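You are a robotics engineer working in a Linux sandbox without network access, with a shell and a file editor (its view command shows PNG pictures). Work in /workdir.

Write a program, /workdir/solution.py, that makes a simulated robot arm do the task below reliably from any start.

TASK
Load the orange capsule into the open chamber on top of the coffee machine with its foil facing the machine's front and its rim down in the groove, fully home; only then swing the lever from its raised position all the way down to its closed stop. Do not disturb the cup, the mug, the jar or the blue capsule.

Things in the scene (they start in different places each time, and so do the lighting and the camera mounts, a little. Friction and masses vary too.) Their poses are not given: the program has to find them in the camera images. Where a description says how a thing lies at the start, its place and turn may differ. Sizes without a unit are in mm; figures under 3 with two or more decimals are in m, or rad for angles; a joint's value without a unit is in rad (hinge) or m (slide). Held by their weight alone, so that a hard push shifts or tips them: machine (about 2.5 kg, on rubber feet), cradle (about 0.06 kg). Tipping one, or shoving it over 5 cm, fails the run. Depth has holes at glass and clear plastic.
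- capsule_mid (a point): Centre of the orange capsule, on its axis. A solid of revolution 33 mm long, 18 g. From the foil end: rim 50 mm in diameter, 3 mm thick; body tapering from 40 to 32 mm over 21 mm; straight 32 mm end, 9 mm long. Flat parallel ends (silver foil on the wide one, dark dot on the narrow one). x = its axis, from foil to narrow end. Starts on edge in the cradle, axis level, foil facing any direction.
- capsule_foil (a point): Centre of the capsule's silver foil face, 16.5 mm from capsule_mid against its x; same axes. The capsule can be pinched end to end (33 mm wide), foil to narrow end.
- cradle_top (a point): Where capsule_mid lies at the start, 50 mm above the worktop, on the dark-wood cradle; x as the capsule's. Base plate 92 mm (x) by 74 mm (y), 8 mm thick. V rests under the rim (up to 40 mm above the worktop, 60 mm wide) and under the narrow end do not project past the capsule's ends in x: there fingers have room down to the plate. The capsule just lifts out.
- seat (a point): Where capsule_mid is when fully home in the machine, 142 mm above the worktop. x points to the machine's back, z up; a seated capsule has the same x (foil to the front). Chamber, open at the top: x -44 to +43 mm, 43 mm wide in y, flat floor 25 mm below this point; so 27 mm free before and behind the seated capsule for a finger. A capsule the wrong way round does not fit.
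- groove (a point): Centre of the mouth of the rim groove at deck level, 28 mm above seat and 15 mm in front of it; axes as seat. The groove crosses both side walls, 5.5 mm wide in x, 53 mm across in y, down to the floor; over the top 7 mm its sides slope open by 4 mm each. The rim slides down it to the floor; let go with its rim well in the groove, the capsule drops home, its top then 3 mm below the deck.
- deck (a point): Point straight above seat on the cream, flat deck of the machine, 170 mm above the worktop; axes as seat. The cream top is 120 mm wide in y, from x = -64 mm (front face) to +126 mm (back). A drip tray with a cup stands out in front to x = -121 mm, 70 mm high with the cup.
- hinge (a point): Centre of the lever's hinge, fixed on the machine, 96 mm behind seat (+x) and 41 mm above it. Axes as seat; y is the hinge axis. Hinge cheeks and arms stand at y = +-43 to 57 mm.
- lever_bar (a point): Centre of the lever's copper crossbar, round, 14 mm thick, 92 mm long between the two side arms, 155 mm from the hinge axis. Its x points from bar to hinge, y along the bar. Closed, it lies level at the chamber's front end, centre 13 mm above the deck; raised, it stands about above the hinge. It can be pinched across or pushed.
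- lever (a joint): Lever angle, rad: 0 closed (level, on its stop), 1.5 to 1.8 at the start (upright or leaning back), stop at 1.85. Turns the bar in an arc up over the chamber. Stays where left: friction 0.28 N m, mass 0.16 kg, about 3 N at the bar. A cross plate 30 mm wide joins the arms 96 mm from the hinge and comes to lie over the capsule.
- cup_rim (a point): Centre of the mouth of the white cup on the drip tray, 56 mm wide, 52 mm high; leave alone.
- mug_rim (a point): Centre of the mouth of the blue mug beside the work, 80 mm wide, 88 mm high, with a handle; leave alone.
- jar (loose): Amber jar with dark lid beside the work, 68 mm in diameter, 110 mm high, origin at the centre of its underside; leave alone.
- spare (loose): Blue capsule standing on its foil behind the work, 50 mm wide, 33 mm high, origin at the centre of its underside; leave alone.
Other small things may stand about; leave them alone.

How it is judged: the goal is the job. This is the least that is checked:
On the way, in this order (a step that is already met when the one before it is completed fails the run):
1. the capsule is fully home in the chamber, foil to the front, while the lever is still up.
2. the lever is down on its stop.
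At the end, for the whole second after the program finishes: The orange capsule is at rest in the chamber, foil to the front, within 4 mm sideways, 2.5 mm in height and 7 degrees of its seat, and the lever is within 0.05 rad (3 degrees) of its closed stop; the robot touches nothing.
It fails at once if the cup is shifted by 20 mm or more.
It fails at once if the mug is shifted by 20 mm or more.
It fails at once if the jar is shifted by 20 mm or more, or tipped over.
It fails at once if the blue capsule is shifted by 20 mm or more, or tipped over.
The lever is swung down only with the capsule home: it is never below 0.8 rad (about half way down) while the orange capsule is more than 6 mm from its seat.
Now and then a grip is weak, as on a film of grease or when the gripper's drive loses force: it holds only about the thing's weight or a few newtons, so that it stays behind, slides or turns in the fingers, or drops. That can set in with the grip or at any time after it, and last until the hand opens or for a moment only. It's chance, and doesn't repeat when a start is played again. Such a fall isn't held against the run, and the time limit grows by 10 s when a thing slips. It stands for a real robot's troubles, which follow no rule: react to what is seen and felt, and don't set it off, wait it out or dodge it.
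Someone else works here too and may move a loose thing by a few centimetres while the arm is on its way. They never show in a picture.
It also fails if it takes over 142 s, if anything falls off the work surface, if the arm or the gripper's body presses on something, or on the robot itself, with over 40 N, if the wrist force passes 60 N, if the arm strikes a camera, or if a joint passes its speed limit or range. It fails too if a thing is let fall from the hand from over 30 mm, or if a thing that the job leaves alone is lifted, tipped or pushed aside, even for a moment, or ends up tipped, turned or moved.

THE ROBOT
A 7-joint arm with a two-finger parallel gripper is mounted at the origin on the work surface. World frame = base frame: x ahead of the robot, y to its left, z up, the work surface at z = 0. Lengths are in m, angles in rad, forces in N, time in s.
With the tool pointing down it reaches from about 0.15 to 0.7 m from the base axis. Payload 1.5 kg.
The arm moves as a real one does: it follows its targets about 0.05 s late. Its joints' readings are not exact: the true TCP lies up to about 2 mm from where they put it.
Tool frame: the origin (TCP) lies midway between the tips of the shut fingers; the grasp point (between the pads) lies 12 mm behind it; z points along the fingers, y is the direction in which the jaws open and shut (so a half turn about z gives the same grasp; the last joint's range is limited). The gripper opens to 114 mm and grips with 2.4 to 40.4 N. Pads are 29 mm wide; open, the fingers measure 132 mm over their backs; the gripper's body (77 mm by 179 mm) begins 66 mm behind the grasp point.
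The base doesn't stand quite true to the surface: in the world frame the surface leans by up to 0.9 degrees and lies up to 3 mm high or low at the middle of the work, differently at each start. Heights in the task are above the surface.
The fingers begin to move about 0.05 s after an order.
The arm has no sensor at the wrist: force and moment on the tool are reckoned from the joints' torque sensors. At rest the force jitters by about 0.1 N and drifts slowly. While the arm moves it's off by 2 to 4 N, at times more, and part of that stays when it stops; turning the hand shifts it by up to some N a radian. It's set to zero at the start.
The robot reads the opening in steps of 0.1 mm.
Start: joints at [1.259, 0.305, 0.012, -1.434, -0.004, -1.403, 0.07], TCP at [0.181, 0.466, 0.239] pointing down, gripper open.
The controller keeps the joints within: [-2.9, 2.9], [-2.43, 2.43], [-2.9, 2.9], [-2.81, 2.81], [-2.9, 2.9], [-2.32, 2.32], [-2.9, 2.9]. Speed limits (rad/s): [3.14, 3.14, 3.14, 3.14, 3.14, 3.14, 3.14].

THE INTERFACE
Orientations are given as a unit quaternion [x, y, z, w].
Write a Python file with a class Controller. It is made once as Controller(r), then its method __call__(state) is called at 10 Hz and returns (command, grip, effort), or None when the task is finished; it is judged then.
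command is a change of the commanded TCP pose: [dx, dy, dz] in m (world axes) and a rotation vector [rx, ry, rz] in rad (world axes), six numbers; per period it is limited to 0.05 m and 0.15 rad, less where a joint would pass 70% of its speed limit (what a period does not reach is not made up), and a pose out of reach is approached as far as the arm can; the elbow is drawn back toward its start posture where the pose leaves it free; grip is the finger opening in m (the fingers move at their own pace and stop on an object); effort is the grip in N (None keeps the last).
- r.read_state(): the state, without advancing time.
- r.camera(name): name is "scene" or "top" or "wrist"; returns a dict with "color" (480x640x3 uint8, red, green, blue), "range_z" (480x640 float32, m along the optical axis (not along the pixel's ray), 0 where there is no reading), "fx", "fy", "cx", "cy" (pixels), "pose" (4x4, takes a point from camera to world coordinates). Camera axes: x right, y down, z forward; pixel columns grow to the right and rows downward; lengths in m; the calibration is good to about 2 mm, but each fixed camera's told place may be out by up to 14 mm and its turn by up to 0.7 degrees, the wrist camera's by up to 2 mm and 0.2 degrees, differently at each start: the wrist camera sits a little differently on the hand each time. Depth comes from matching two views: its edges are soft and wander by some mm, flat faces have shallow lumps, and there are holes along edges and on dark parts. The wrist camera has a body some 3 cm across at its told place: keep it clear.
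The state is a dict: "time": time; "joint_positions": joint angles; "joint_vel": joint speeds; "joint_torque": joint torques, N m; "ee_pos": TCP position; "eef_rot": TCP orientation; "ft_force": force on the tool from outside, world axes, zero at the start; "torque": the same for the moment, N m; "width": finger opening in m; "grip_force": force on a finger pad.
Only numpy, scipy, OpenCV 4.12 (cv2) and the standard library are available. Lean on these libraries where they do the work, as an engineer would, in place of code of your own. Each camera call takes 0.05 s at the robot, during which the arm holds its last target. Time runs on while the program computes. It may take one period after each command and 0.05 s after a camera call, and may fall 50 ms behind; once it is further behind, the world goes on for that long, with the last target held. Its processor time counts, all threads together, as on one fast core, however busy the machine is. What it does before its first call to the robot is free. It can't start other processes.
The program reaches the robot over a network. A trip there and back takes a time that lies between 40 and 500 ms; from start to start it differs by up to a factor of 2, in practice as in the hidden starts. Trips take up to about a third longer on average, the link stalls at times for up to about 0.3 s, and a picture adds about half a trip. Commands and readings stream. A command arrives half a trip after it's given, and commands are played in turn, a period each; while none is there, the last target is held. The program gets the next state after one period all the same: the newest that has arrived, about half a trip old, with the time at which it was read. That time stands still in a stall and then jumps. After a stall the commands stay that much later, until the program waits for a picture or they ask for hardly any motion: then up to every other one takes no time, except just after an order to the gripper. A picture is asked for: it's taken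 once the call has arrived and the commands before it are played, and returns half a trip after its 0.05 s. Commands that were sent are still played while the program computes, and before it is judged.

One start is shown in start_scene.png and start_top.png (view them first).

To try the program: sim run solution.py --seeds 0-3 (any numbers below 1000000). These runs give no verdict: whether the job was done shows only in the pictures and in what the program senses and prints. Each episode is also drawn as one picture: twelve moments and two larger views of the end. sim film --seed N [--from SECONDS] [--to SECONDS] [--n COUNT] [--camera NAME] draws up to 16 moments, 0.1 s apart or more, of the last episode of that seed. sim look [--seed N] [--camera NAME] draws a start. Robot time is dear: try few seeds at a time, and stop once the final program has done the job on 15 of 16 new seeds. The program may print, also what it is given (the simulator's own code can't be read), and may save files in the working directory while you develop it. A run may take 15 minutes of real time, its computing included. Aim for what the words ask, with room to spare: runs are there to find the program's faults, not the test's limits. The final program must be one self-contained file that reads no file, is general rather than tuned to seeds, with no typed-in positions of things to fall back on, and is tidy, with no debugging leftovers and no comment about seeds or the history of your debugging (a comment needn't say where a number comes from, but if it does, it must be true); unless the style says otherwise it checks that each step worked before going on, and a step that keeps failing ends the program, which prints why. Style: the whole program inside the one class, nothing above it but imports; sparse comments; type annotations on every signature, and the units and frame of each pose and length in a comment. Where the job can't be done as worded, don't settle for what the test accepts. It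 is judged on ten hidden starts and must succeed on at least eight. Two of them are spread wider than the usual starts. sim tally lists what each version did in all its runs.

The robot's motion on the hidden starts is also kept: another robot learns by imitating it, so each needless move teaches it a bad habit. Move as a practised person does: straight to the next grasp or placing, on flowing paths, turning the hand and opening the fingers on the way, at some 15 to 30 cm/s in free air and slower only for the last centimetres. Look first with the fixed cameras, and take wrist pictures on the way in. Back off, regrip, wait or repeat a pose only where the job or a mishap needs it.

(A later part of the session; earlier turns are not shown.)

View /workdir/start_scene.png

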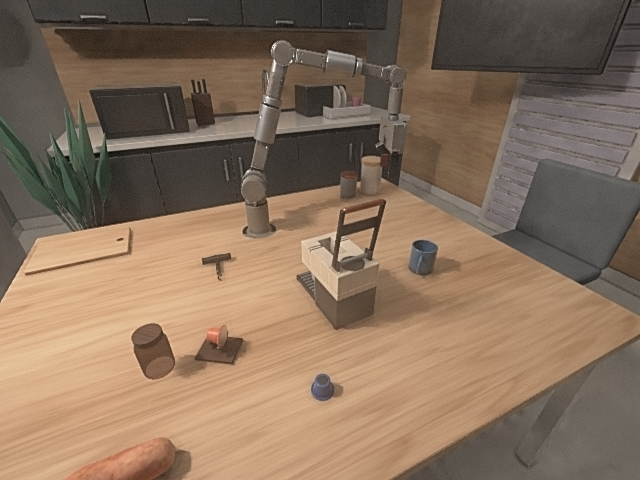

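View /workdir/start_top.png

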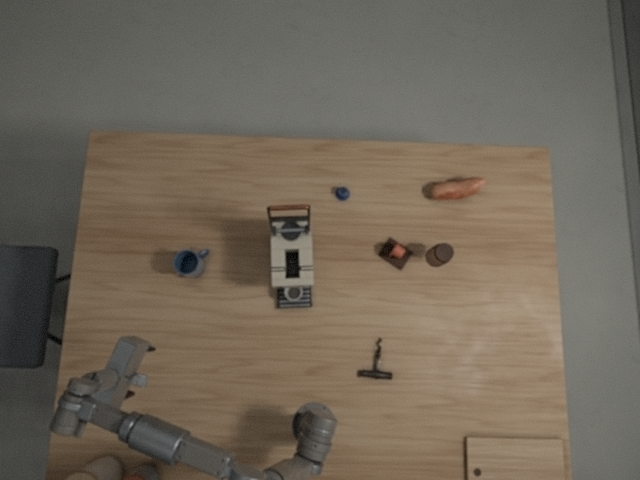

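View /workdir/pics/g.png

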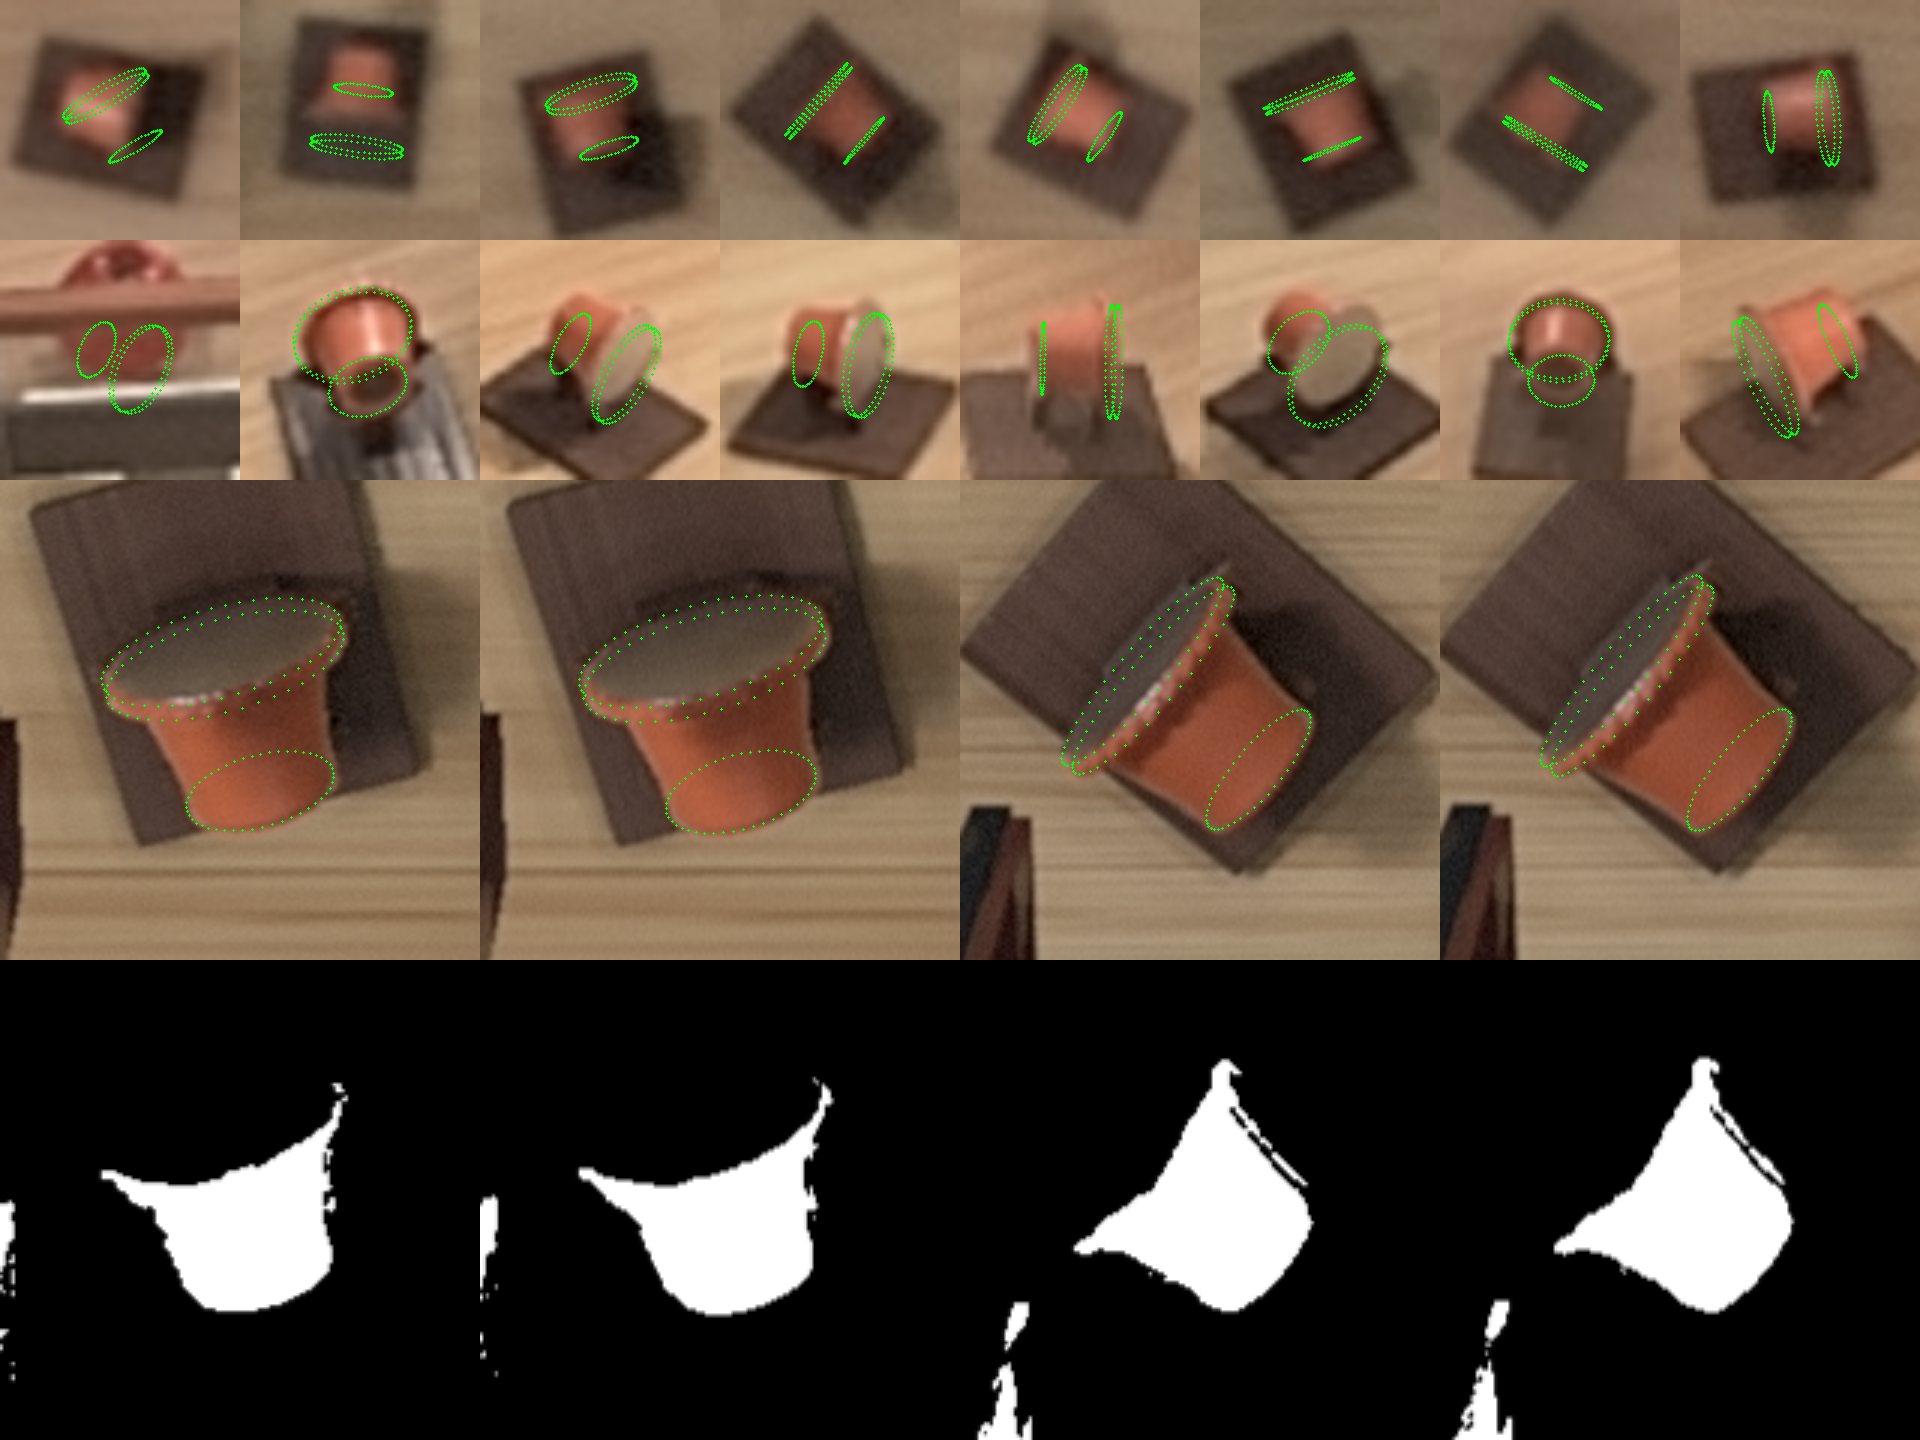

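```bash
cd /workdir; cat > dev/ed.py <<'E'
import re
def load(): return open('/workdir/solution.py').read()
def rep(a,b):
    s=load(); assert s.count(a)==1,(s.count(a),a); open('/workdir/solution.py','w').write(s.replace(a,b))
def meth(name,new):
    s=load(); i=s.index(f'    def {name}('); m=re.search(r'\n\n    (def |@|# [A-Z])',s[i:]); j=i+m.start() if m else len(s)-1
    open('/workdir/solution.py','w').write(s[:i]+new.strip('\n')+s[j:])
E
cat > /tmp/e.py <<'E'
from ed import *
rep('''        sightings = [(view, self._spot_capsule(view)) for view in (top, scene)]
        sightings = [(view, centre) for view, centre in sightings if centre is not None]
        if not sightings:
            raise RuntimeError("the orange capsule is not in sight")
        centre = sightings[0][1]
        sightings = [s for s in sightings if np.linalg.norm(s[1] - centre) < 0.06]
        axes = self._level_axes(36)
        match = sum(self._match_outlines(view, spot, axes) for view, spot in sightings)
''','''        axes = self._level_axes(36)
        sightings = [self._match_cradle(view, spot, axes)
                     for view in (top, scene) for spot in self._spot_capsule(view)[:3]]
        if not sightings:
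            raise RuntimeError("the orange capsule is not in sight")
        groups = [[s for s in sightings if np.linalg.norm(s[0] - spot) < 0.06] for spot, _ in sightings]
        group = max(groups, key=lambda g: sum(match for _, match in g).max())
        centre = np.mean([spot for spot, _ in group], axis=0)
''')
rep("return np.mean([spot for _, spot in sightings], axis=0), axes[match.argmax()]","return centre, axes[sum(match for _, match in group).argmax()]")
rep('''                centre = self._spot_capsule(view)
                if centre is not None:
                    fit = self._fit_loose_capsule(view, centre) if name == "wrist" else None
                    return fit or (centre, self.machine[:3, 0])
''','''                for centre in self._spot_capsule(view):
                    capsule = self._fit_loose_capsule(view, centre) if name == "wrist" else (centre, self.machine[:3, 0])
                    if capsule:
                        return capsule
''')
rep('''        view.redness = (red - green) / (red + 20)
        view.orange = (view.redness > 0.29) & (green - blue > 0.05 * red)
''','''        view.orange = (red - green > 0.24 * red + 12) & (green - blue > 0.14 * (red - green))
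''')
meth('_spot_capsule','''
    def _spot_capsule(self, view: SimpleNamespace) -> list[np.ndarray]:
        """Centres (m, world) of the loose things of the capsule's size, the most orange first."""
        mask = self._loose(view) & ~view.blue
        if view.name in self.first_range:
            mask &= view.orange | (self.first_range[view.name] - view.range_z > 0.01)
        mask = cv2.medianBlur(mask.astype(np.uint8), 3)
        _, labels, stats, _ = cv2.connectedComponentsWithStats(mask)
        spots = []
        for label in 1 + np.flatnonzero(stats[1:, cv2.CC_STAT_AREA] > 40):
            blob = (labels == label) & view.valid
            orange = np.count_nonzero(view.orange[blob])
            area = np.count_nonzero(blob) * (np.median(view.range_z[blob]) / view.fx) ** 2  # m^2
            if 4e-4 < area < 3.8e-3 and orange > 3:
                ray = view.rays[blob].mean(axis=0)
                spots.append((orange, view.pose[:3, 3] + ray * (np.percentile(view.range_z[blob], 20) + 0.016)))
        return [centre for _, centre in sorted(spots, key=lambda spot: -spot[0])]
''')
meth('_match_outlines','''
    def _match_cradle(self, view: SimpleNamespace, spot: np.ndarray,
                      axes: np.ndarray) -> tuple[np.ndarray, np.ndarray]:
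        """Draws the capsule in its cradle for each axis; returns its centre and how well each matches."""
        eye, up = view.pose[:3, 3], np.array([0.0, 0.0, 1.0])
        centre = eye + (spot - eye) * (view.plane @ [*spot[:2], 1] + 0.05 - eye[2]) / (spot[2] - eye[2])
        middle = self._project(view, centre)
        patch = cv2.getRectSubPix(view.color, (64, 64), tuple(middle)).astype(np.float32)
        red, green, _ = cv2.split(cv2.resize(patch, None, fx=2, fy=2))
        picture = np.dstack([np.clip((red - 1.2 * green) / 35, 0, 1), green / np.median(green)])
        turns = np.linspace(0, 2 * np.pi, 24)[:, None]
        worktop, wood, orange, foil = (0.0, 1.0), (0.0, 0.4), (1.0, 0.7), (0.0, 0.8)
        scores = []
        for axis in axes:
            across = np.cross(axis, up)
            circle = np.cos(turns) * across + np.sin(turns) * up
            face, rim, neck, waist, end = (along * axis + radius * circle for along, radius in (
                (-0.0165, 0.025), (-0.0135, 0.025), (-0.0135, 0.02), (0.0075, 0.016), (0.0165, 0.016)))
            plate = [x * axis + y * across - 0.042 * up for x, y in product((-0.046, 0.046), (-0.037, 0.037))]
            parts = [(plate, wood), ((face, rim), orange), ((neck, waist, end), orange)]
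            if axis @ (centre - eye) > 0:
                parts.append((face, foil))
            drawing = np.full((208, 208, 2), worktop, np.float32)
            for offsets, shade in parts:
                pixels = (self._project(view, centre + np.vstack(offsets)) - middle) * 4 + 104
                cv2.fillConvexPoly(drawing, cv2.convexHull(np.round(pixels).astype(np.int32)), shade)
            drawing = cv2.GaussianBlur(cv2.pyrDown(drawing), (0, 0), 1.5)
            scores.append(cv2.matchTemplate(picture, drawing, cv2.TM_CCOEFF_NORMED).max())
        return centre, np.array(scores)
''')
rep("mask = view.valid & (view.height > 0.014) & (view.height < 0.23)","""lowest = 0.019 if view.name == "top" else 0.013  # m, above the cradle's plate and the noise
        mask = view.valid & (view.height > lowest) & (view.height < 0.23)""")
E
PYTHONPATH=dev python3 /tmp/e.py; sed -i 's/s=c._spot_capsule(v); print(.    .,s);/s=c._spot_capsule(v); print("    ",s); s=s[0] if s else None;/' dev/t1.py; OMP_NUM_THREADS=1 python3 dev/t1.py | grep -v '^   \['
cat > dev/wrap.py <<'E'


import pickle as _p
np.set_printoptions(suppress=True,linewidth=170,precision=4)
Base=Controller
class Controller(Base):
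    def __init__(s,r):
        super().__init__(r); s.log=[]; s.pics=[]; s.k=None
    def say(s,*a): print(f"{s.state['time']:.1f}",*a)
    def __call__(s,st):
        try: o=super().__call__(st)
        except Exception:
            import traceback; print(traceback.format_exc()); o=None
        s.log.append((st,s.target.copy(),s.opening))
        if o is None or len(s.log)%10==0: _p.dump(s.log,open(f'/workdir/data/r{s.k}_log.pkl','wb'))
        return o
    def _look(s,n):
        v=super()._look(n)
        if s.k is None: s.k=int(abs(float(v.pose[0,3]))*1e6)%10000; print('key',s.k)
        pose=v.pose.copy()
        _p.dump(dict(name=n,cam=dict(color=v.color,range_z=v.range_z,fx=v.fx,fy=v.fy,cx=v.cx,cy=v.cy,pose=pose),st=s.state,machine=s.machine,lever=s.lever,side=s.side,target=s.target),open(f'/workdir/data/r{s.k}_{len(s.pics):02d}.pkl','wb')); s.pics.append(n)
        return v
    def _survey(s):
        o=super()._survey(); s.say('survey',*o); return o
    def _locate_machine(s,v):
        o=super()._locate_machine(v); s.say('machine',s.machine[:3,3],round(np.arctan2(s.machine[1,0],s.machine[0,0]),4)); return o
    def _measure_lever(s,*a):
        super()._measure_lever(*a); s.say('lever',round(s.lever,3))
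    def _fit_loose_capsule(s,*a):
        o=super()._fit_loose_capsule(*a)
        if o and np.linalg.norm(o[0]-s.machine[:3,3])<0.08: s.say('capsule in machine mm',s._to_local(s.machine,o[0]).round(4)*1e3,o[1]@s.machine[:3,:3])
        else: s.say('capsule',o)
        return o
    def _fit_held_capsule(s,*a):
        o=super()._fit_held_capsule(*a); s.say('held',o,'side',s.side,'w',round(s.state['width'],4),'lean',round(s._lean(0.05),3)); return o
E
cat > dev/run.sh <<'E'
cd /workdir; cat solution.py dev/wrap.py $2 > dev/logged.py; sim run dev/logged.py --seeds $1
E
sh dev/run.sh 2-3
```

```text
0 [ 0.5893 -0.0695  0.1406 -0.3487] 1.725 [0.5191 0.1433 0.0542] 80.0 1616 [-0.1745  0.      0.    ] -1.0 0.066 21 0.56 0.01
     [array([0.522 , 0.1457, 0.0551], dtype=float32)]
     [array([ 0.299 , -0.0003,  0.0306], dtype=float32), array([0.2627, 0.0111, 0.0687], dtype=float32), array([0.5113, 0.1435, 0.0528], dtype=float32)]
1 [0.4822 0.111  0.1437 0.3158] 1.576 [ 0.5513 -0.0878  0.0501] -10.0 1568 [ 1.3963 -0.      0.    ] 1.0 0.066 29 0.37 0.04
     [array([ 0.5439, -0.0767,  0.0459], dtype=float32)]
     [array([ 0.5565, -0.0983,  0.0486], dtype=float32)]
2 [ 0.4802 -0.1504  0.1392 -0.2885] 1.553 [0.5918 0.215  0.0551] -160.0 1624 [-1.2217 -0.      0.    ] 1.0 0.066 22 0.35 0.01
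     [array([0.5967, 0.2145, 0.0511], dtype=float32)]
     [array([0.5817, 0.2203, 0.0522], dtype=float32)]
  fit (array([0.576 , 0.2139, 0.0502]), array([-0.9606, -0.2778, -0.0064])) 0.09563739500000001
  fit (array([0.5761, 0.2139, 0.0503]), array([-0.9619, -0.2733, -0.0096])) 0.06033040100000031
3 [0.5116 0.1987 0.1409 0.0586] 1.513 [ 0.4026 -0.1545  0.0475] -130.0 1786 [-0.6981 -0.      0.    ] 1.0 0.066 27 0.35 0.01
     [array([ 0.3963, -0.16  ,  0.0468], dtype=float32)]
     [array([ 0.4023, -0.1481,  0.0402], dtype=float32)]
  fit (array([ 0.3932, -0.1475,  0.0447]), array([-0.6622, -0.7489, -0.0249])) 0.07210986800000008
  fit (array([ 0.3931, -0.1474,  0.0448]), array([-0.666 , -0.7457, -0.0218])) 0.06249561899999989
4 [ 0.4897 -0.2235  0.1423 -0.3015] 1.63 [0.5971 0.1499 0.0492] -110.0 1999 [-0.3491 -0.      0.    ] 1.0 0.066 23 0.36 0.01
     [array([0.5924, 0.1547, 0.0462], dtype=float32)]
     [array([0.5977, 0.1485, 0.0452], dtype=float32)]
5 [ 0.4407  0.224   0.1453 -0.1605] 1.791 [ 0.4449 -0.1794  0.0497] -160.0 1639 [1.9199 0.     0.    ] -1.0 0.066 29 0.36 0.02
     [array([ 0.4374, -0.1742,  0.0483], dtype=float32)]
     [array([ 0.4448, -0.1835,  0.0446], dtype=float32)]
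6 [ 0.4342 -0.0868  0.1435 -0.0791] 1.548 [0.5067 0.1756 0.0506] -40.0 1456 [ 0.8727 -0.      0.    ] 1.0 0.066 20 0.37 0.01
     [array([0.5028, 0.1723, 0.0473], dtype=float32)]
     [array([0.508 , 0.1811, 0.0493], dtype=float32)]
7 [ 0.3469  0.2688  0.1423 -0.1834] 1.706 [ 0.5447 -0.1999  0.049 ] 100.0 1654 [0.1745 0.     0.    ] -1.0 0.066 31 0.37 0.02
     [array([ 0.5489, -0.2045,  0.0472], dtype=float32)]
     [array([ 0.5371, -0.195 ,  0.046 ], dtype=float32)]
seed 2: ran (22.77 s, 0.56 s of it while the program computed)
  peaks (forces smoothed over 0.04 s; joint_speed as a share of its limit): {'wrist_N': 10.85, 'joint_speed': 0.59}
  printed:
    key 3964
    0.8 machine [ 0.4802 -0.1503  0.139 ] -0.2879
    0.8 lever 1.553
    0.8 survey [0.5924 0.215  0.0551] [-0.9397 -0.342   0.    ]
    3.9 capsule (array([0.5773, 0.2153, 0.0502]), array([-0.965 , -0.2619, -0.0083]))
    9.1 held [-0.0051 -0.0004 -0.0212] side 1.0 w 0.033 lean 0.073
    9.1 machine [ 0.4668 -0.1529  0.1374] -0.2851
    13.0 machine [ 0.4662 -0.1527  0.1373] -0.2888
    13.0 lever 1.54
    13.0 capsule in machine mm [2.1 2.4 0.4] [0.9989 0.0257 0.0382]
    17.4 lever 0.195
    Not closed yet: the lever stands at 0.20 rad.
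    21.3 lever 0.009
    The capsule is home and the lever is closed.
seed 3: ran (34.67 s, 0.56 s of it while the program computed)
  peaks (forces smoothed over 0.04 s; joint_speed as a share of its limit): {'wrist_N': 11.98, 'joint_speed': 0.37}
  printed:
    key 7847
    1.1 machine [0.5115 0.1987 0.1412] 0.0583
    1.1 lever 1.517
    1.1 survey [ 0.4008 -0.1539  0.0476] [-0.6428 -0.766   0.    ]
    4.9 capsule (array([ 0.3928, -0.1481,  0.0448]), array([-0.6529, -0.7574, -0.0094]))
    10.2 held [ 0.0001 -0.002  -0.0188] side 1.0 w 0.033 lean 0.113
    10.2 machine [0.5083 0.2059 0.1397] 0.0577
    14.2 machine [0.5074 0.2059 0.1399] 0.0567
    14.2 lever 1.513
    14.2 capsule in machine mm [1.6 1.4 0.2] [0.9999 0.0042 0.0118]
    19.1 lever 0.307
    Not closed yet: the lever stands at 0.31 rad.
    26.1 lever 0.276
    Not closed yet: the lever stands at 0.28 rad.
    33.2 lever 0.275
    Not closed yet: the lever stands at 0.27 rad.
    Giving up: the lever does not reach its stop.
seed 2 drawn, picture: /workdir/pics/film_12_2.png
seed 3 drawn, picture: /workdir/pics/film_12_3.png
2 run
```

View /workdir/pics/film_12_3.png

```bash
cd /workdir; cat >> dev/off.py <<'E'
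import glob
def load(k,i):
    d=pickle.load(open(f'data/r{k}_{i:02d}.pkl','rb')); c=Controller(Fake({d['name']:d['cam'],'st':d['st']}))
    c.machine,c.lever,c.side,c.target=d['machine'],d['lever'],d['side'],d['target']
    return c,c._look(d['name'])
E
cat > dev/show.py <<'E'
from off import *
ims=[]
for k in sys.argv[1:]:
    k,_,r=k.partition(':'); n=len(glob.glob(f'data/r{k}_[0-9]*.pkl'))
    for i in (map(int,r.split(',')) if r else range(2,n)):
        d=pickle.load(open(f'data/r{k}_{i:02d}.pkl','rb')); im=d['cam']['color'][:,:,::-1].copy(); cv2.putText(im,f"{k}:{i} {d['st']['time']:.1f}",(5,20),0,.7,(0,255,0),2); ims.append(im)
while len(ims)%3: ims.append(ims[0]*0)
cv2.imwrite('pics/w.png',np.vstack([np.hstack(ims[i:i+3]) for i in range(0,len(ims),3)]))
E
cat > dev/log.py <<'E'
from off import *
k,i,a,b=sys.argv[1],int(sys.argv[2]),float(sys.argv[3]),float(sys.argv[4])
c,v=load(k,i); c._locate_machine(v)
np.set_printoptions(precision=1)
for st,t,o in pickle.load(open(f'data/r{k}_log.pkl','rb')):
    if a<st['time']<b: print(f"{st['time']:.2f}",c._to_local(c.machine,t[:3])*1e3,c._to_local(c.machine,st['ee_pos'])*1e3,st['ft_force']@c.machine[:3,:3],round(o*1e3),round(st['width']*1e3,1),round(st['grip_force'],1))
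E
python3 dev/show.py 3964:3,4,5,6 7847:2,3,4,5,6; python3 dev/log.py 7847 4 5.5 19.5
```

View /workdir/pics/w.png

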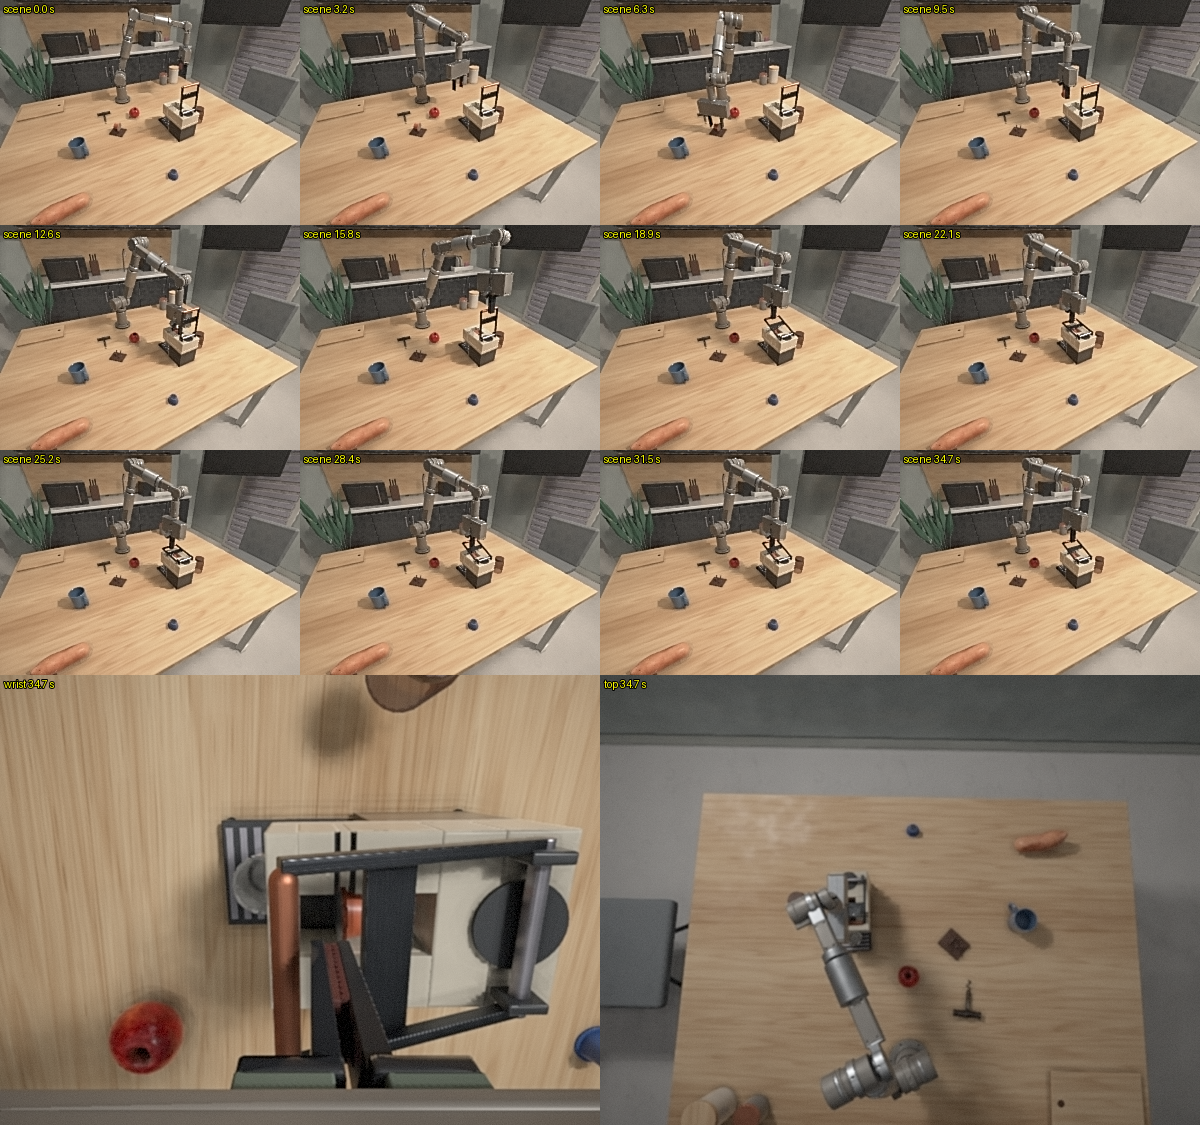

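```text
5.61 [-135.4 -347.1  -88. ] [-125.2 -354.2  -23.5] [ 0.6 -2.7 -1.4] 66 66.0 0.0
5.70 [-135.4 -347.1  -98.1] [-128.2 -352.9  -30.4] [ 0.6 -1.1 -0.4] 66 66.0 0.0
5.75 [-135.4 -347.  -104.9] [-129.8 -352.3  -34.9] [ 0.2 -2.4 -1.1] 66 66.0 0.0
5.91 [-135.5 -347.  -108.6] [-134.7 -349.9  -49.5] [-2.1 -2.1 -1.8] 66 66.0 0.0
5.98 [-135.5 -347.  -108.9] [-135.1 -349.1  -58. ] [-0.  -1.1 -0. ] 66 66.0 0.0
6.09 [-135.5 -347.  -108.9] [-134.8 -349.2  -71.9] [-0.4 -1.9 -1. ] 0 66.0 0.0
6.19 [-135.5 -347.  -108.9] [-135.  -349.   -84.9] [ 0.4 -2.  -1.4] 0 66.0 0.0
6.31 [-135.5 -347.  -108.9] [-135.3 -348.9  -97.2] [-0.1 -1.1 -1.6] 0 66.0 0.0
6.41 [-135.5 -347.  -108.9] [-135.6 -348.7 -104.4] [-0.5 -2.2 -0.8] 0 66.0 0.0
6.50 [-135.5 -347.  -108.9] [-135.7 -348.4 -108. ] [-0.1 -1.5 -1.6] 0 66.0 0.0
6.58 [-135.5 -347.  -108.9] [-136.  -348.4 -109.2] [-0.6 -0.8 -0.3] 0 66.0 0.0
6.68 [-135.5 -347.  -108.9] [-136.4 -348.4 -110.2] [-0.9 -1.8 -0.1] 0 61.4 0.0
6.78 [-135.5 -347.  -108.9] [-136.8 -348.3 -110.8] [-0.4 -1.8 -0.3] 0 51.9 0.0
6.86 [-135.5 -347.  -108.9] [-136.7 -348.4 -110.6] [-1.  -1.6 -1.1] 0 42.6 0.0
6.98 [-135.4 -347.  -104.4] [-136.5 -348.4 -110. ] [-0.8 -2.1 -1.1] 0 33.0 13.9
7.08 [-135.3 -347.   -95.4] [-136.3 -348.4 -109.7] [-1.3 -2.9 -0.8] 0 33.0 13.9
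7.17 [-134.4 -344.2  -82.2] [-136.2 -348.4 -109.4] [-0.7 -3.  -1.5] 0 33.0 13.9
7.29 [-132.5 -338.   -64.9] [-136.1 -348.4 -109.2] [-0.5 -3.1 -1.6] 0 33.0 13.9
7.38 [-129.5 -327.9  -48.1] [-136.1 -348.4 -109.1] [-0.8 -2.9 -1.7] 0 33.0 13.9
7.48 [-125.3 -313.9  -32.2] [-136.1 -348.4 -109.1] [-1.1 -2.9 -2.5] 0 33.0 13.9
7.59 [-120.8 -298.5  -17.1] [-137.3 -348.  -105.9] [ 0.6 -2.7 -2. ] 0 33.0 13.9
7.67 [-116.  -282.2   -2.9] [-139.8 -346.9  -99.5] [ 0.1 -1.6 -1. ] 0 33.0 13.9
7.74 [-111.  -265.3   10.3] [-139.8 -346.7  -91.9] [-1.5 -2.1 -4. ] 0 33.0 13.9
7.91 [-105.8 -247.5   22.3] [-135.7 -341.5  -65.2] [-0.4 -2.9 -2.8] 0 33.0 13.9
7.98 [-100.4 -229.1   33.1] [-133.2 -334.3  -52.5] [-1.5 -1.6 -2.2] 0 33.0 13.9
8.05 [ -94.7 -210.    42.5] [-130.7 -326.2  -41.6] [-0.1 -3.3 -2.5] 0 33.0 13.9
8.21 [ -88.9 -190.3   50.6] [-123.5 -302.   -17.3] [-0.8 -1.8 -2.5] 0 33.0 13.9
8.30 [ -82.9 -170.1   57.2] [-119.  -287.1   -4.3] [-0.7 -2.8 -1.2] 0 33.0 13.9
8.41 [ -76.9 -149.5   62.5] [-113.4 -268.8    9.9] [ 0.1 -1.6 -1.8] 0 33.0 13.9
8.51 [ -70.7 -128.7   66.5] [-108.1 -251.1   21.9] [-0.3 -1.7 -2.7] 0 33.0 13.9
8.60 [ -64.5 -107.7   69.4] [-103.  -234.2   31.8] [ 0.2 -1.5 -2.5] 0 33.0 13.9
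8.68 [-58.2 -86.6  71.4] [ -98.6 -220.    39. ] [-0.4 -2.4 -1.2] 0 33.0 13.9
8.80 [-52.  -65.4  72.5] [ -91.2 -195.7   49.2] [ 0.1 -1.7 -1.8] 0 33.0 13.9
8.91 [-45.7 -44.2  73.1] [ -85.7 -174.1   55.9] [-1.  -1.9 -1.3] 0 33.0 13.9
9.00 [-40.5 -27.   73.3] [ -80.4 -155.6   61.2] [ 0.5 -1.6 -2.5] 0 33.0 13.9
9.07 [-37.  -15.   73.4] [ -76.1 -140.1   65.6] [-0.7 -0.8 -1.8] 0 33.0 13.9
9.19 [-35.   -8.3  73.3] [ -69.4 -115.9   70.4] [-0.8 -1.1 -1.5] 0 33.0 13.9
9.31 [-34.6  -6.9  73.3] [-62.6 -91.6  73.1] [ 0.2 -1.2 -2.2] 0 33.0 13.9
9.39 [-34.6  -6.9  73.3] [-57.2 -74.1  74.2] [-0.2 -2.6 -2.9] 0 33.0 13.9
9.47 [-32.5  -9.2  71.6] [-51.9 -56.6  74.8] [ 0.5 -1.5 -1.5] 0 33.0 13.9
10.34 [-27.2  -7.9  68.1] [-35.  -10.1  73.2] [-1.6 -1.3 -1.9] 0 33.0 13.9
10.43 [-19.2  -5.9  63. ] [-34.9 -10.3  73.2] [-1.8 -0.7 -2.7] 0 33.0 13.9
10.57 [-9.1 -3.5 55.9] [-35.2  -8.8  73.1] [-1.4  0.2 -2. ] 0 33.0 13.9
10.68 [-1.7 -1.7 48.3] [-35.3  -8.5  73.1] [-0.6 -0.6 -2.7] 0 33.0 13.9
10.77 [ 3.  -0.5 40.4] [-34.   -7.9  72.6] [-0.9 -1.  -1.8] 0 33.0 13.9
10.88 [ 4.9 -0.1 32.9] [-29.2  -6.3  69.5] [-1.3 -0.2 -1.3] 0 33.0 13.9
10.97 [ 4.9 -0.1 25.8] [-24.7  -5.3  66.1] [-1.1 -0.5 -2.4] 0 33.0 13.9
11.08 [ 4.8 -0.1 19.6] [-14.8  -2.3  59.7] [-0.1 -0.2 -1.6] 0 33.0 13.9
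11.18 [ 4.6 -0.1 14.1] [-7.2 -1.1 54.5] [ 0.3  0.5 -0.6] 0 33.0 13.9
11.25 [ 4.5 -0.1  8.6] [-4.5 -2.3 51.2] [-0.4 -0.2 -2.9] 0 33.0 13.9
11.36 [ 4.5 -0.1  3.1] [ 1.6 -0.2 42.4] [-1.9 -0.8 -0.8] 0 33.0 13.9
11.46 [ 4.4 -0.1 -2. ] [ 4.4  1.6 35.1] [-2.  -0.4 -1.4] 0 33.0 13.9
11.56 [ 4.3 -0.1 -5.8] [ 5.3  3.5 29.1] [-3.1 -1.2 -0.9] 0 33.0 13.9
11.65 [ 4.3 -0.1 -8.3] [ 5.   4.3 23.3] [-2.  -0.5 -0.5] 0 33.0 13.9
11.75 [ 4.3 -0.1 -9.3] [ 4.6  1.2 17.3] [-3.4 -2.2  0.5] 0 33.0 13.9
11.88 [ 4.3 -0.1 -9.3] [3.6 1.4 8.9] [-3.5 -2.  -1.6] 45 33.0 13.9
11.98 [ 4.3 -0.1 -9.3] [3.5 2.  2.9] [-4.4 -1.8 -1.5] 45 33.0 13.9
12.05 [ 3.8 -0.1 -6.1] [ 3.5  2.1 -0.7] [-4.5 -1.9 -0.5] 45 33.0 13.9
12.14 [ 2.7 -0.1  0.3] [ 3.5  2.  -4.8] [-4.  -0.2 -1.9] 45 33.0 13.9
12.24 [ 1.1 -0.   9.9] [ 3.5  1.9 -7.8] [-4.4 -1.8 -1.4] 45 33.0 13.9
12.37 [-1.   0.  22.7] [ 3.5  1.8 -9.6] [-5.4 -1.8 -0.6] 45 33.0 13.9
12.46 [-3.6  0.  38.4] [ 4.9  1.9 -9.8] [-3.9  0.1 -3.2] 45 36.8 0.0
12.58 [-7.   0.1 57.8] [ 5.   1.7 -9.8] [-1.5  1.1 -3.2] 0 44.3 0.0
12.65 [-11.    0.1  80.9] [ 4.7  1.  -9.6] [-0.6 -0.9 -2.6] 0 44.8 0.0
12.75 [-12.3   0.1 107.1] [ 3.2 -0.7 -6.3] [-0.6 -0.2 -2.6] 0 45.0 0.0
12.86 [ -8.9   0.1 133.1] [ 2.4 -1.9  4. ] [-0.7 -0.3 -2.7] 0 45.0 0.0
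12.97 [ -0.8   0.1 158.3] [-0.1 -0.  18.3] [ 0.7 -1.5 -3.6] 0 45.0 0.0
13.07 [ 12.1   0.2 182.3] [-3.   0.9 35.9] [-0.4 -1.6 -2.6] 0 45.0 0.0
13.13 [ 22.8   0.2 200. ] [-5.1  1.2 46.8] [-0.8 -0.6 -3.2] 0 43.1 0.0
13.24 [ 29.9   0.2 211.8] [-9.1  1.4 70. ] [-0.6 -0.9 -3.2] 0 32.7 0.0
13.36 [ 33.4   0.2 217.6] [-11.9   2.2  99.5] [ 1.8 -0.4 -2.6] 0 19.8 0.0
13.48 [ 37.9   1.8 219.2] [ -9.9   3.9 132.8] [-0.1 -0.  -3.7] 0 5.6 0.0
14.43 [ 47.9   1.6 220. ] [ 33.1   1.8 218.1] [-0.5 -2.5 -1.8] 0 0.5 0.0
14.53 [ 62.8   1.2 221.2] [ 33.4   1.8 217.9] [-1.6  0.2 -1.7] 0 0.5 0.0
14.62 [ 82.7   0.8 222.9] [ 33.6   1.7 217.8] [-1.7 -0.6 -2.6] 0 0.5 0.0
14.72 [ 98.    0.4 221.1] [ 33.5   1.7 217.7] [-1.8  0.9 -1.9] 0 0.5 0.0
14.82 [108.2   0.2 215.7] [ 33.6   1.6 217.6] [-2.2 -1.5 -1.7] 0 0.5 0.0
14.93 [112.7   0.  207.1] [ 39.    3.  217.5] [-2.5 -1.  -2.1] 0 0.5 0.0
15.03 [108.    0.  197.9] [ 48.3   3.6 218. ] [-3.2 -2.1 -2.6] 0 0.5 0.0
15.12 [ 98.7   0.  191.3] [ 60.8   3.4 219.6] [ 1.  -0.9 -2.2] 0 0.5 0.0
15.21 [ 85.3   0.  187.3] [ 78.4   3.  221. ] [-1.7 -0.6 -0.5] 0 0.5 0.0
15.32 [ 68.6   0.  184.9] [ 97.7   0.4 218.7] [ 1.5 -1.7 -1.5] 0 0.5 0.0
15.41 [ 52.    0.  181.3] [106.   -2.  214.3] [-1.7 -1.8 -1.7] 0 0.5 0.0
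15.53 [ 36.1   0.  175.8] [113.7   0.2 206.9] [-0.6 -0.8 -0.1] 0 0.5 0.0
15.62 [ 21.1   0.  168.4] [110.2  -0.4 193.9] [ 1.  -0.7 -2.2] 0 0.5 0.0
15.67 [  7.    0.  159.3] [107.4  -0.4 190.2] [ 2.8 -0.1 -1.2] 0 0.5 0.0
15.82 [ -5.8   0.  148.3] [ 93.   -0.4 185.3] [ 0.6 -1.7  1.2] 0 0.5 1.0
15.93 [-17.3   0.  136. ] [ 75.4  -0.3 181.9] [ 1.6 -1.2 -1.3] 0 0.5 1.0
16.01 [-27.6   0.  122.8] [ 63.3  -0.3 178.9] [ 2.4 -1.2 -4.2] 0 0.5 1.1
16.13 [-36.3   0.  109.5] [ 43.5  -0.3 172.2] [ 2.5 -1.7 -4.5] 0 0.5 1.3
16.23 [-43.2   0.   96.7] [ 28.7  -0.3 165. ] [ 4.  -1.3 -3.1] 0 0.5 1.9
16.33 [-48.4   0.   85.2] [ 15.   -0.3 156.1] [ 4.5  0.4 -3.7] 0 0.5 1.7
16.43 [-51.8   0.   75.1] [  2.4  -0.3 145.6] [ 4.4 -0.7 -3.3] 0 0.5 1.5
16.52 [-53.9   0.   67.1] [ -8.   -0.3 134.8] [ 3.9 -1.3 -4.1] 0 0.5 1.8
16.62 [-55.1   0.   61.1] [-18.   -0.3 122.1] [ 1.2 -1.3 -5.2] 0 0.5 3.8
16.73 [-55.6   0.   56.7] [-26.7  -0.5 108. ] [ 1.  -0.1 -4.8] 0 0.5 4.5
16.82 [-55.8   0.   53.5] [-32.3  -0.7  96.6] [ 4.5 -0.1 -1.5] 0 0.5 2.9
16.93 [-55.9   0.   50.8] [-37.3  -1.   84.3] [ 2.  -0.7 -3.7] 0 0.5 5.8
17.02 [-55.9   0.   48.8] [-38.8  -1.   75.4] [ 8.4 -0.6 -1.8] 0 0.5 4.0
17.12 [-56.    0.   47.7] [-40.3  -1.   67.9] [ 8.7  1.4 -2.1] 0 0.5 4.2
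17.22 [-56.    0.   47.2] [-41.1  -1.   63. ] [ 9.2  1.3 -0.2] 0 0.5 4.2
17.32 [-56.    0.   47.2] [-41.6  -1.   59.4] [ 7.6  0.6 -0.6] 0 0.5 4.2
17.41 [-56.    0.   47.2] [-41.8  -1.   57.2] [ 6.7  1.6 -0.5] 0 0.5 4.1
17.53 [-56.    0.   47.2] [-42.1  -1.   54.4] [ 7.9  0.4 -2.5] 0 0.5 4.0
17.61 [-56.    0.   47.2] [-42.2  -1.   52.9] [ 8.4  0.  -0.7] 0 0.5 3.9
17.73 [-55.9   0.   52.2] [-42.3  -1.   51.4] [ 8.4  0.7 -0.3] 0 0.5 3.9
17.82 [-55.8   0.   62.2] [-42.3  -1.   50.9] [ 8.6  0.5 -0.5] 0 0.5 3.9
17.90 [-55.7   0.1  74.7] [-42.3  -1.   50.8] [ 8.6  1.  -0.6] 0 0.5 3.9
17.98 [-55.6   0.1  87.2] [-42.3  -1.   50.8] [ 8.6  1.1 -0.5] 0 0.5 3.9
18.10 [-55.5   0.1  94.7] [-42.3  -1.   50.7] [ 8.6  0.9 -0.5] 0 0.5 4.0
18.23 [-55.5   0.1  97.2] [-42.3  -1.   50.7] [ 9.3  0.2 -0.3] 0 0.5 4.1
18.30 [-44.5  -1.9  96.9] [-42.4  -1.   51. ] [11.9  0.9 -5.4] 0 0.5 4.2
19.12 [-43.6  -1.5 106.9] [-44.9  -2.2  91.9] [ 8.3  0.7 -7.7] 0 0.5 4.0
19.25 [-42.5  -0.9 116.8] [-45.   -2.2  91.9] [ 8.3  0.6 -7.6] 0 0.5 4.0
19.35 [-41.4  -0.4 123.6] [-45.   -2.2  91.9] [ 8.3  0.5 -7.5] 0 0.5 4.0
19.39 [-40.8  -0.  122.1] [-45.   -2.2  91.9] [ 8.3  0.5 -7.5] 0 0.5 4.0
```

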